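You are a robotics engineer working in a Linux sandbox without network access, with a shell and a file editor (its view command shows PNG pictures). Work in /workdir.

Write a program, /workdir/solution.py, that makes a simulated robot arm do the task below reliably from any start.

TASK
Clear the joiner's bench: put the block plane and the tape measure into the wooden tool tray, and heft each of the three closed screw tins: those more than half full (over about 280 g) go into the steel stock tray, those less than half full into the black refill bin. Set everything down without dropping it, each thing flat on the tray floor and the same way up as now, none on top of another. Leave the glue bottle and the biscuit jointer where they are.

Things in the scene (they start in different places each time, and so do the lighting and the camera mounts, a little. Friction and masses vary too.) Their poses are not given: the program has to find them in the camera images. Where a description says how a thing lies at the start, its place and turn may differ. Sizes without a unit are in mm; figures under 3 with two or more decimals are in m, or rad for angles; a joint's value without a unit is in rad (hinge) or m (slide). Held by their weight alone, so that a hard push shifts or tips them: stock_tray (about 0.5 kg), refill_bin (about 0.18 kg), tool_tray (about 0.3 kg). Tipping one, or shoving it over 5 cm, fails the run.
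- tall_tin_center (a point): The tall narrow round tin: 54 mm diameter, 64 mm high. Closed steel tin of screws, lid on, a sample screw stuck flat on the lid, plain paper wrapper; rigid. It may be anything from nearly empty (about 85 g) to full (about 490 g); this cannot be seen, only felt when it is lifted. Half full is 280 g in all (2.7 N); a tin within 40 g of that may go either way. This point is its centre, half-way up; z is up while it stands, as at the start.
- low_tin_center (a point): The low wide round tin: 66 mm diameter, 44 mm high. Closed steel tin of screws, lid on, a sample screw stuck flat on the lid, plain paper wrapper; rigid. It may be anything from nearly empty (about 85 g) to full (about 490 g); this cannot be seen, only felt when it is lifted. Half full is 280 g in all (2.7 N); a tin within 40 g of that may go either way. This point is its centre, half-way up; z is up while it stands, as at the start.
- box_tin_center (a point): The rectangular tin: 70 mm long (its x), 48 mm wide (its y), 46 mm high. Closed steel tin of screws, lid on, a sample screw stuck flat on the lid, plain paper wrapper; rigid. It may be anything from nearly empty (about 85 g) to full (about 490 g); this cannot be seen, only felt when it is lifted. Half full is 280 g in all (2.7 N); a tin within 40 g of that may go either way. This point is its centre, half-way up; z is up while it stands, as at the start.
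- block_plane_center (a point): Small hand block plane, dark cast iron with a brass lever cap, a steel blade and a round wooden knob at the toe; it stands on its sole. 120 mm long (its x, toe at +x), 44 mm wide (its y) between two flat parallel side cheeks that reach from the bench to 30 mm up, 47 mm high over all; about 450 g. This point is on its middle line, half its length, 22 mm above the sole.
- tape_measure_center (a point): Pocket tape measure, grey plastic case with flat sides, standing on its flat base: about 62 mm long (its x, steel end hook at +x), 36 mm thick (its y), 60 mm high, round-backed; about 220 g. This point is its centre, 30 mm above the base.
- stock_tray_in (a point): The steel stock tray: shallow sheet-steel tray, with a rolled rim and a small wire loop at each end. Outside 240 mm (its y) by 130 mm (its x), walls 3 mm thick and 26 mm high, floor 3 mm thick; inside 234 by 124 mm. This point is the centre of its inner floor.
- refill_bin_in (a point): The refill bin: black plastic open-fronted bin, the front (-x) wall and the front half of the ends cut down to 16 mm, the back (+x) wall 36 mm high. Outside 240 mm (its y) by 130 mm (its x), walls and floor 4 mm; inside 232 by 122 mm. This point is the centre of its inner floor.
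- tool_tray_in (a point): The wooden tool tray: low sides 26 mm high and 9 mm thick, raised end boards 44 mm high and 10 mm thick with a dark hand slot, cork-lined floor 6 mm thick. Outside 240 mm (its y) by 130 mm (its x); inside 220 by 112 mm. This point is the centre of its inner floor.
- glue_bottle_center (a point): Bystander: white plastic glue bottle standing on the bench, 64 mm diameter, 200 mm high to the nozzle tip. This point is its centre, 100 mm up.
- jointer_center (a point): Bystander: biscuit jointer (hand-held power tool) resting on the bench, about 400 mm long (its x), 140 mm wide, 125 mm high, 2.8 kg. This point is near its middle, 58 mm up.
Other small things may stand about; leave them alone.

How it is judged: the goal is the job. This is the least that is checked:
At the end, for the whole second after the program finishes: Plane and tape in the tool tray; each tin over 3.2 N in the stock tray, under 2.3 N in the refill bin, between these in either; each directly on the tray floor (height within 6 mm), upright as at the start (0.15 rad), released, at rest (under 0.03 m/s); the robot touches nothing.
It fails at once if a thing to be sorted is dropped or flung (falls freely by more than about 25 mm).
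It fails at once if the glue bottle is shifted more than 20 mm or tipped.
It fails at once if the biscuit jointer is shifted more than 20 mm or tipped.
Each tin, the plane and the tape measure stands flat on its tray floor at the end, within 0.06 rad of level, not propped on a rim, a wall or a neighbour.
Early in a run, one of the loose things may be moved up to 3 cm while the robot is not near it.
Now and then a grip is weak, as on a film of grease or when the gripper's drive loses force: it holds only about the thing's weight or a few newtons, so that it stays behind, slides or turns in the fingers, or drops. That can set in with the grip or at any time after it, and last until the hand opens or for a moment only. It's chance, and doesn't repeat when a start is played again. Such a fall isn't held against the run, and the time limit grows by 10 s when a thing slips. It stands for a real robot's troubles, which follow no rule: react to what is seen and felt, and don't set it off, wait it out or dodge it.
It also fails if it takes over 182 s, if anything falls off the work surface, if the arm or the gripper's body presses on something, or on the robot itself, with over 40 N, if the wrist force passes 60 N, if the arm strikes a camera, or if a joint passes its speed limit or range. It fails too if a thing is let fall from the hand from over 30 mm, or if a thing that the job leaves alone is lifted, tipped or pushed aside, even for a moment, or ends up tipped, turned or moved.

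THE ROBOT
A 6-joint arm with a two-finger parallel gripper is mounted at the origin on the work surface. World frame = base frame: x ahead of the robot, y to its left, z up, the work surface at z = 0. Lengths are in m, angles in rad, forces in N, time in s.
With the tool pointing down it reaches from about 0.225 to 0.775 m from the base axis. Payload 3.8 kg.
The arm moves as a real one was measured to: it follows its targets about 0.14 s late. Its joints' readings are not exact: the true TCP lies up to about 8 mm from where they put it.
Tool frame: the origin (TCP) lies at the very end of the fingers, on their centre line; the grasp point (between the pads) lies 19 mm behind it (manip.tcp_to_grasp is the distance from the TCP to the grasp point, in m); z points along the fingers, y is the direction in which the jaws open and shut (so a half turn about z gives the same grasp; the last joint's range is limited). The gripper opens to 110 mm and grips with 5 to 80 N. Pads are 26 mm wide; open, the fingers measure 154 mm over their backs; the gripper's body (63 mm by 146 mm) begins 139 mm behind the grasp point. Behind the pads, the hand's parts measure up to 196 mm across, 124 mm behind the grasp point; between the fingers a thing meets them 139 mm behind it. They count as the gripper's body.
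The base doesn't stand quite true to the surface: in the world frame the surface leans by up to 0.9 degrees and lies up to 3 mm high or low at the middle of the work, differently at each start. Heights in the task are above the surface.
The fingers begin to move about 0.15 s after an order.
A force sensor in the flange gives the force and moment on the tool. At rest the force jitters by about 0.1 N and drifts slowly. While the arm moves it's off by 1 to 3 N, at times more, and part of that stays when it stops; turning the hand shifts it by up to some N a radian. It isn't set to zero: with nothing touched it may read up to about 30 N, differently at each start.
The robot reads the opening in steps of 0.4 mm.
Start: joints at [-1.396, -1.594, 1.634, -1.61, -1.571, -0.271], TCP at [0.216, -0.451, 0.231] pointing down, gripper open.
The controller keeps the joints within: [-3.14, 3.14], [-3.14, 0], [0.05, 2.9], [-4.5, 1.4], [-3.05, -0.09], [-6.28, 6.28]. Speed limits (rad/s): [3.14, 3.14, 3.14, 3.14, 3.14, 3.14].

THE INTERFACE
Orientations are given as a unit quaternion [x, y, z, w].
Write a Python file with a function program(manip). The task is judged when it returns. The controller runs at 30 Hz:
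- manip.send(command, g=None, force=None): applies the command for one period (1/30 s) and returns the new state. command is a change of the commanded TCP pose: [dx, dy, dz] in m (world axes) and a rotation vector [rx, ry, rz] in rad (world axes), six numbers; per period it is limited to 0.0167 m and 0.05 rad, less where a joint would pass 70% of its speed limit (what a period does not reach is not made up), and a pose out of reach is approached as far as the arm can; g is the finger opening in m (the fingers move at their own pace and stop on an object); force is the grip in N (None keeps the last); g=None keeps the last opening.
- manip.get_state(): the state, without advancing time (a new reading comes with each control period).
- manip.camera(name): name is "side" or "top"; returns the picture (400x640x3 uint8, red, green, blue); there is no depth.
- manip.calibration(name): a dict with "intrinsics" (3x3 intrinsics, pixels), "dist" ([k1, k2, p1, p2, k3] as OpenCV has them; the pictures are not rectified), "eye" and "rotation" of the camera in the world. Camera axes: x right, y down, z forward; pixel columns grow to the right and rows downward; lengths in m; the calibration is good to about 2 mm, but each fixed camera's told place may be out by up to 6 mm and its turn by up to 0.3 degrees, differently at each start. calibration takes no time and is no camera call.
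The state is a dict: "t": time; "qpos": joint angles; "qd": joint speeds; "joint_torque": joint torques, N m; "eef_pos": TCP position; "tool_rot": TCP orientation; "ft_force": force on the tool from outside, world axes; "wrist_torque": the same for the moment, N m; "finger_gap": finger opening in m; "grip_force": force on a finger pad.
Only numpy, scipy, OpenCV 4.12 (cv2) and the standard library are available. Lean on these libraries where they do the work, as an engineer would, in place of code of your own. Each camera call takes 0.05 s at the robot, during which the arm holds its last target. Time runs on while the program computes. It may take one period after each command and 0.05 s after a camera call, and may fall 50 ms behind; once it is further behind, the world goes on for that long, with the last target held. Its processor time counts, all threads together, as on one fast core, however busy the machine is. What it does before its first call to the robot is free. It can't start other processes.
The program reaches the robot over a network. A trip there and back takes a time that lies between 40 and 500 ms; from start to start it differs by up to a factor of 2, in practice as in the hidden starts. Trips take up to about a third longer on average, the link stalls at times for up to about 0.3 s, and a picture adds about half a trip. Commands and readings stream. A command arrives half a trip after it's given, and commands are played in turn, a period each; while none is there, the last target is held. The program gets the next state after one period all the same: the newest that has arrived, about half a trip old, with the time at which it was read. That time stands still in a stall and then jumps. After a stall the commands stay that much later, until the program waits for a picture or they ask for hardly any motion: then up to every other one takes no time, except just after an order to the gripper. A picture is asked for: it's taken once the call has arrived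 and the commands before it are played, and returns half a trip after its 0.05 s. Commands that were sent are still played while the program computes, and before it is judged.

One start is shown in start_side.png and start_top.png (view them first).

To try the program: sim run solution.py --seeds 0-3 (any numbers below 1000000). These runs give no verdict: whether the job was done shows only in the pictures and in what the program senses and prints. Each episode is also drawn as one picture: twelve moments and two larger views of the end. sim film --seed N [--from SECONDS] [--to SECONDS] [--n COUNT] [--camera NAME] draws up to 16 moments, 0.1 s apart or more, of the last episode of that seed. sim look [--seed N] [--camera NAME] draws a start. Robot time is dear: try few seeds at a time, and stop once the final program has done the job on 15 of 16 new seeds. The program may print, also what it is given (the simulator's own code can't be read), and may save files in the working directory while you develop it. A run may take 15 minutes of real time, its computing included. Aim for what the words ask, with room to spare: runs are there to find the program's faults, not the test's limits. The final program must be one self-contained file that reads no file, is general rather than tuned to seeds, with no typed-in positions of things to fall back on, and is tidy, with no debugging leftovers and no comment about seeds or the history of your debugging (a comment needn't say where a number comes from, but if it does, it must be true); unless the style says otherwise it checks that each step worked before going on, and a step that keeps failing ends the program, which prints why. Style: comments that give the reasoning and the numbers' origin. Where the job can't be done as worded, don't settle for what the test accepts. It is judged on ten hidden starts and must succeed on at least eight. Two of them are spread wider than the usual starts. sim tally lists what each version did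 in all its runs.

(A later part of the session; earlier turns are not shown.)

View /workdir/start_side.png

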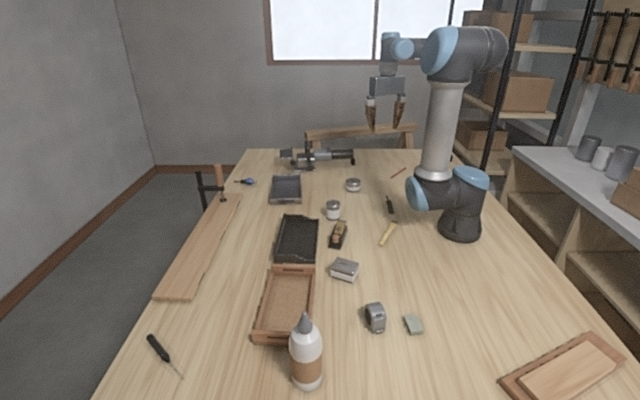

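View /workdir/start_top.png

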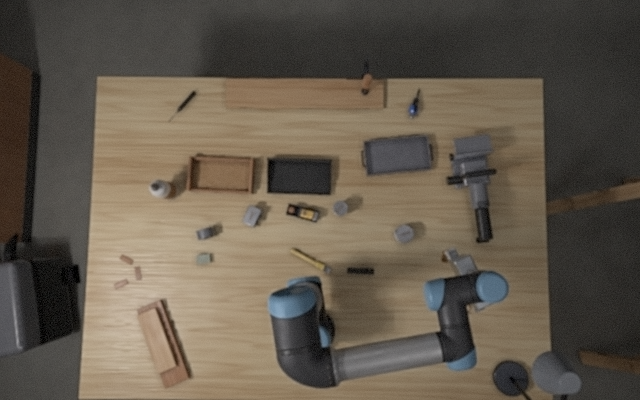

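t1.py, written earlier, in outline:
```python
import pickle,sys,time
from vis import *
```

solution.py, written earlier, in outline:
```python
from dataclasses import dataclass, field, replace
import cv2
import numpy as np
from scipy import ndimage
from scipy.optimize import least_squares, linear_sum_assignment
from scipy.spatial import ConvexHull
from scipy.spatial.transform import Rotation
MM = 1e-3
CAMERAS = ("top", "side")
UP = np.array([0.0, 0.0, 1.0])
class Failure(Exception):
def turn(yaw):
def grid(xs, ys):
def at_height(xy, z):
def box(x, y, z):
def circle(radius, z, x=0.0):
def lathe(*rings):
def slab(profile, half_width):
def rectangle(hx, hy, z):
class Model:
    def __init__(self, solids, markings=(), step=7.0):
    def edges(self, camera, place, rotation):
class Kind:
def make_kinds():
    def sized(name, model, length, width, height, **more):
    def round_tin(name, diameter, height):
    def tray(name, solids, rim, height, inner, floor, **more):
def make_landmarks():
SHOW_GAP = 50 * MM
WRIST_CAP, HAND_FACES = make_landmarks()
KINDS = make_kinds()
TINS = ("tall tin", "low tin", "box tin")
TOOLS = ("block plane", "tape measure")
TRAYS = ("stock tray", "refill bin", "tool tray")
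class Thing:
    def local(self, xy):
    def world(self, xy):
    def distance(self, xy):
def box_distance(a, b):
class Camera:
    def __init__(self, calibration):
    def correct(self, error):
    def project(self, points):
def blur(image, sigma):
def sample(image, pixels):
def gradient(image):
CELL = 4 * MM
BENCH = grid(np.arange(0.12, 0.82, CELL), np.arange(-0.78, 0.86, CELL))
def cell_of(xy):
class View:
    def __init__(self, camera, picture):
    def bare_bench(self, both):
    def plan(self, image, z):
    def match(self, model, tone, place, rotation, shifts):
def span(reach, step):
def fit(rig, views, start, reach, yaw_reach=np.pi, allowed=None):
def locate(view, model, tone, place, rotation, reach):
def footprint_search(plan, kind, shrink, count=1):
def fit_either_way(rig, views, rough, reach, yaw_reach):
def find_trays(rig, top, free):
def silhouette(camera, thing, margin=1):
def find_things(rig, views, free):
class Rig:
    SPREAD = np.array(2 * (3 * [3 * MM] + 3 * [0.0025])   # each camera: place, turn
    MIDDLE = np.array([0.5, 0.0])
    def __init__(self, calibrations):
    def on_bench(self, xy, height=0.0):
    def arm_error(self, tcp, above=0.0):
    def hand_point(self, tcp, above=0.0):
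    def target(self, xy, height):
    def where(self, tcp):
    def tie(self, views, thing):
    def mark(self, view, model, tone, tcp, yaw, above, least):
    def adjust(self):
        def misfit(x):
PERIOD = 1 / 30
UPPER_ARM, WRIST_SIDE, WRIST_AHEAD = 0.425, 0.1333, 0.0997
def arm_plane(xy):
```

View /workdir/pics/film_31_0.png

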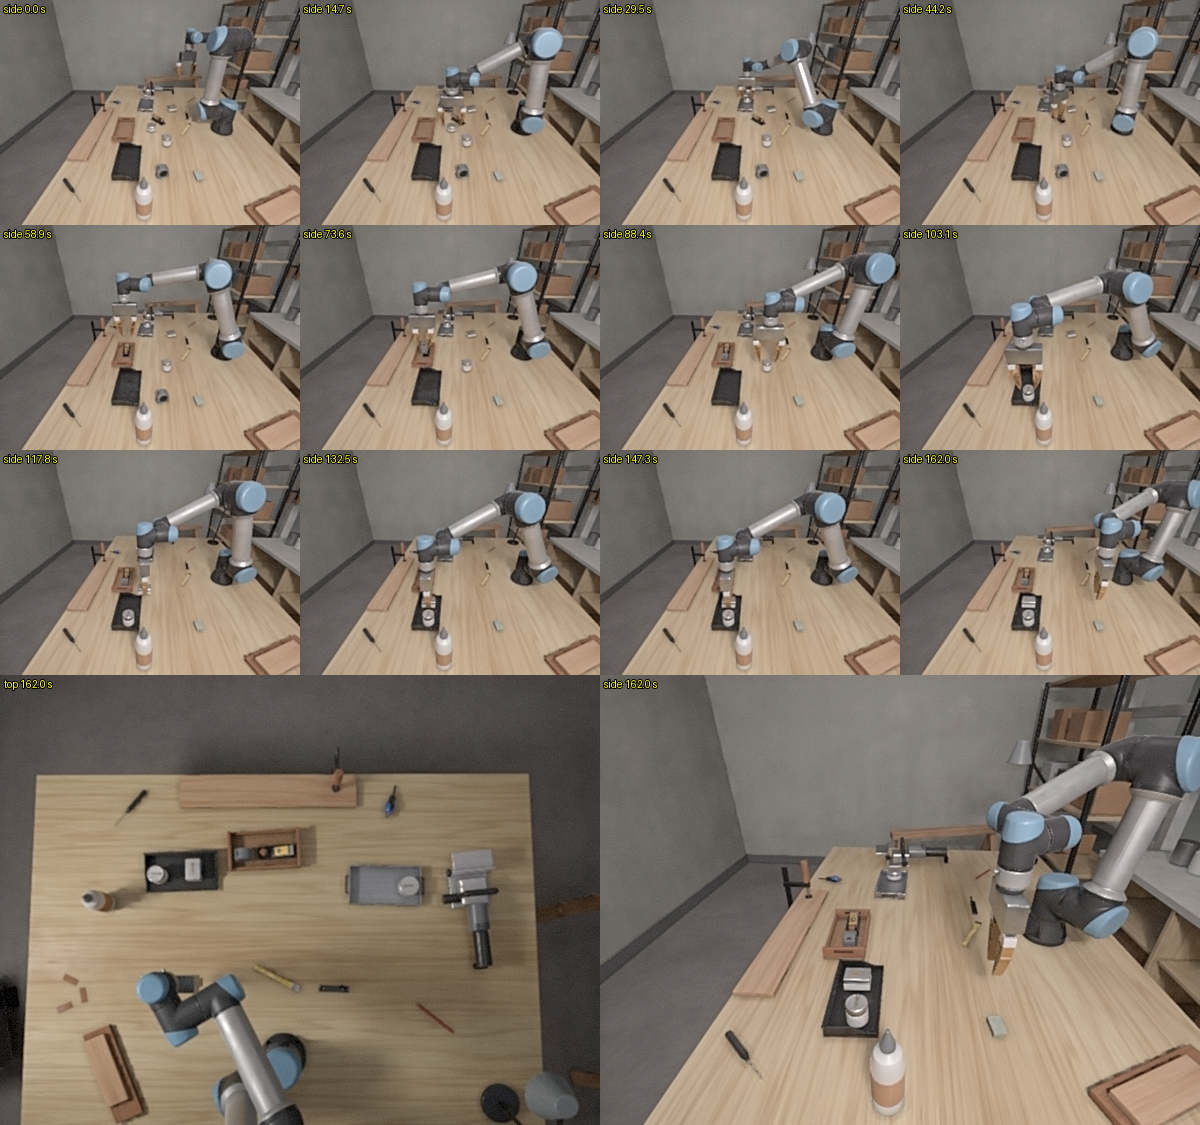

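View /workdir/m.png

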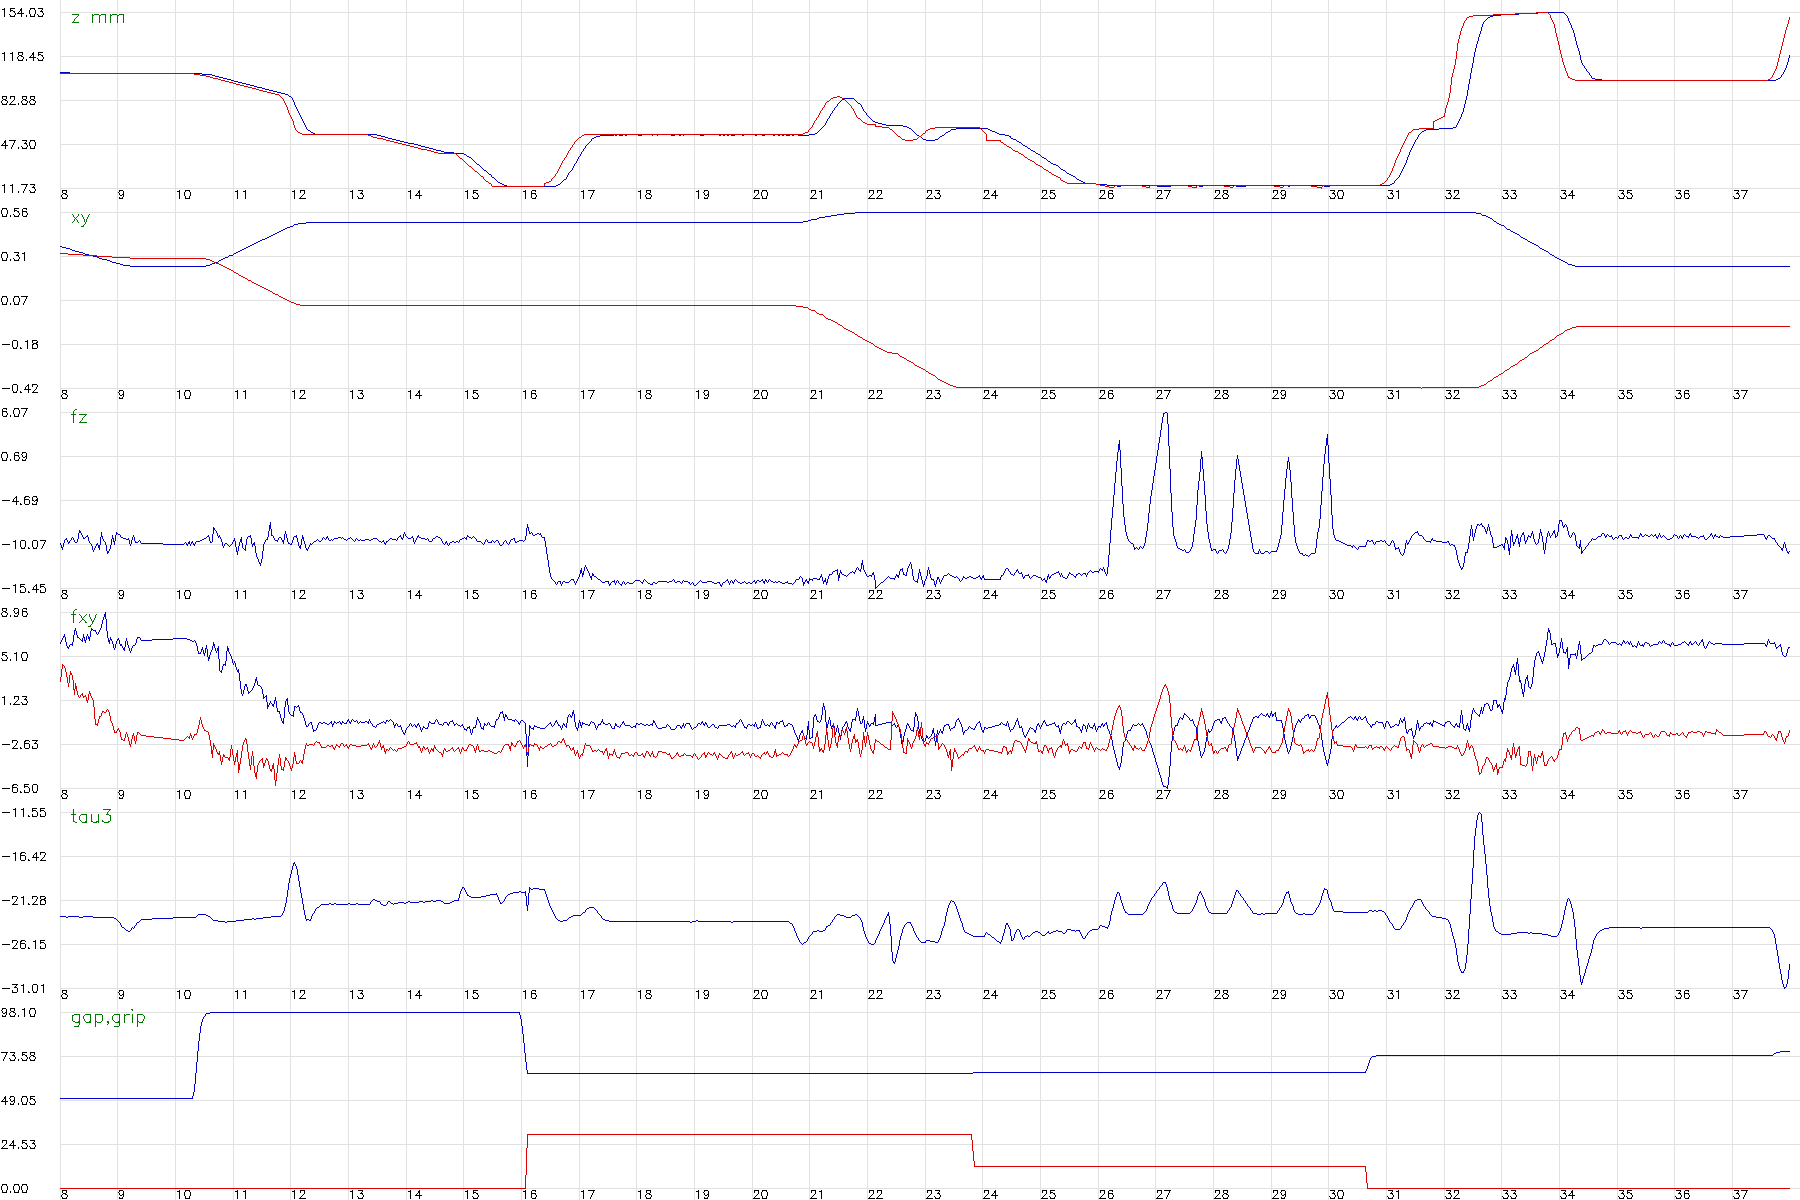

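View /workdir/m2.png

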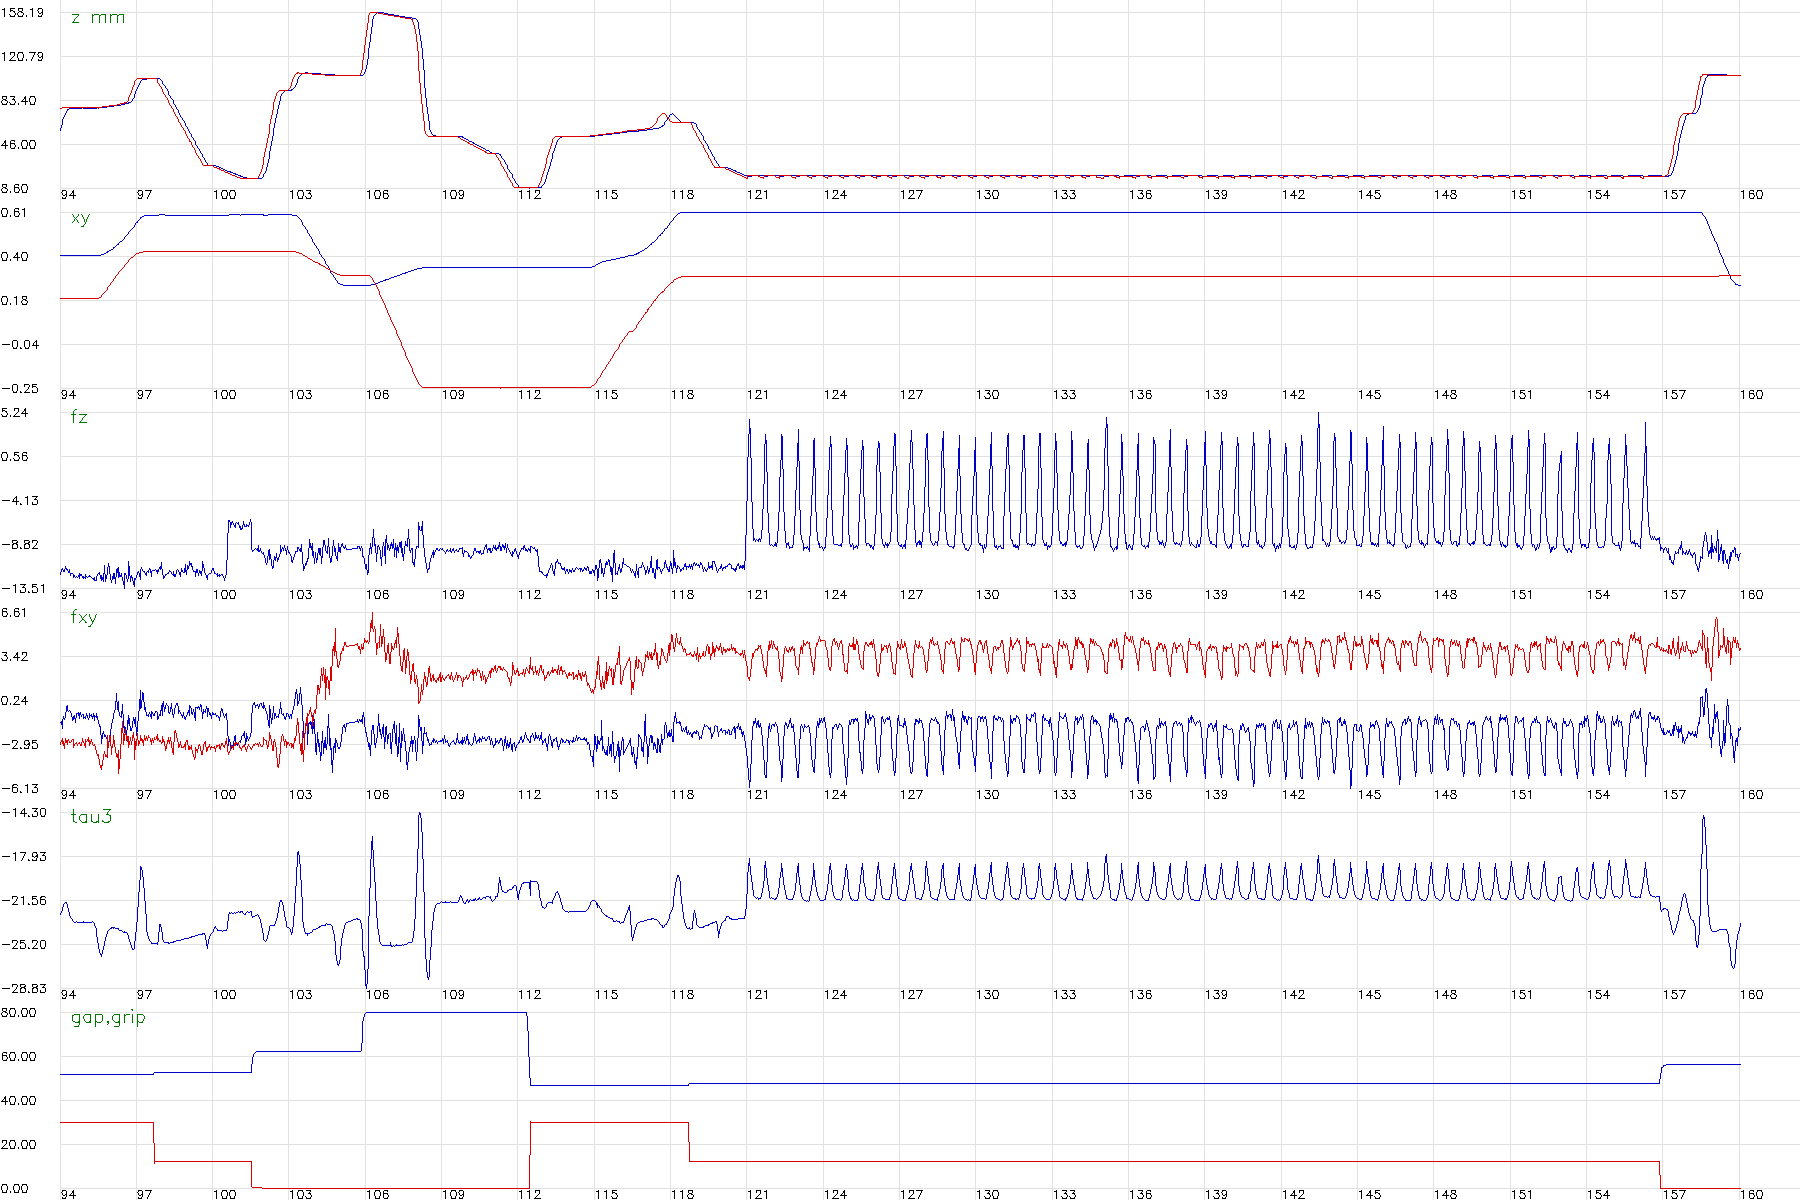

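```bash
cd /workdir; cat > show.py <<'E'
import pickle,sys
from solution import *
from t1 import draw
def load(k):
    cal,log,pics,ev=pickle.load(open(f'data/run_{k}.pkl','rb')); return Rig([cal[c] for c in CAMERAS]),log,pics,ev
def seterr(rig,e):
    rig.errors=e
    for i,c in enumerate(rig.cameras): c.correct(e[6*i:6*i+6])
if __name__=='__main__':
  rig,log,pics,ev=load(sys.argv[1]); rows=[]; cl=[]
  for n,e,T,c in ev:
    seterr(rig,e); cl.append(cv2.applyColorMap(np.clip(c*1900,0,255).astype(np.uint8)[::-1,::-1],cv2.COLORMAP_JET))
  for i in eval(sys.argv[2]):
    n,e,T,c=ev[i]
    for cam,p in zip(rig.cameras,pics[n-2:n]):
        rows.append(np.hstack([draw(p[2],cam,rig,Thing(KINDS[k],T[k][0],T[k][1],T[k][3],T[k][2])) for k in TINS+TOOLS]))
  cv2.imwrite('m.png',np.vstack(rows)); cl+= [cl[0]*0]*(len(cl)%2)
  cv2.imwrite('m2.png',cv2.resize(np.vstack([np.hstack(cl[i:i+2]) for i in range(0,len(cl),2)]),None,fx=1.7,fy=1.7))
E
python3 show.py 341849 "[-1]"; python3 - <<'E'
import pickle,numpy as np
T=np.array([pickle.load(open(f'/workdir/data/s{i}.pkl','rb'))['st']['joint_torque'] for i in range(24)]); print(T.mean(0),T.std(0))
E
```

View /workdir/m.png

View /workdir/m2.png

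```text
[-2.43907264e-02 -2.36222904e+01 -2.45469244e+01 -2.79606570e+00
  2.87092252e-04 -3.28152707e-03] [0.2429496  0.32103211 0.03528503 0.03367562 0.03706419 0.03056699]
```

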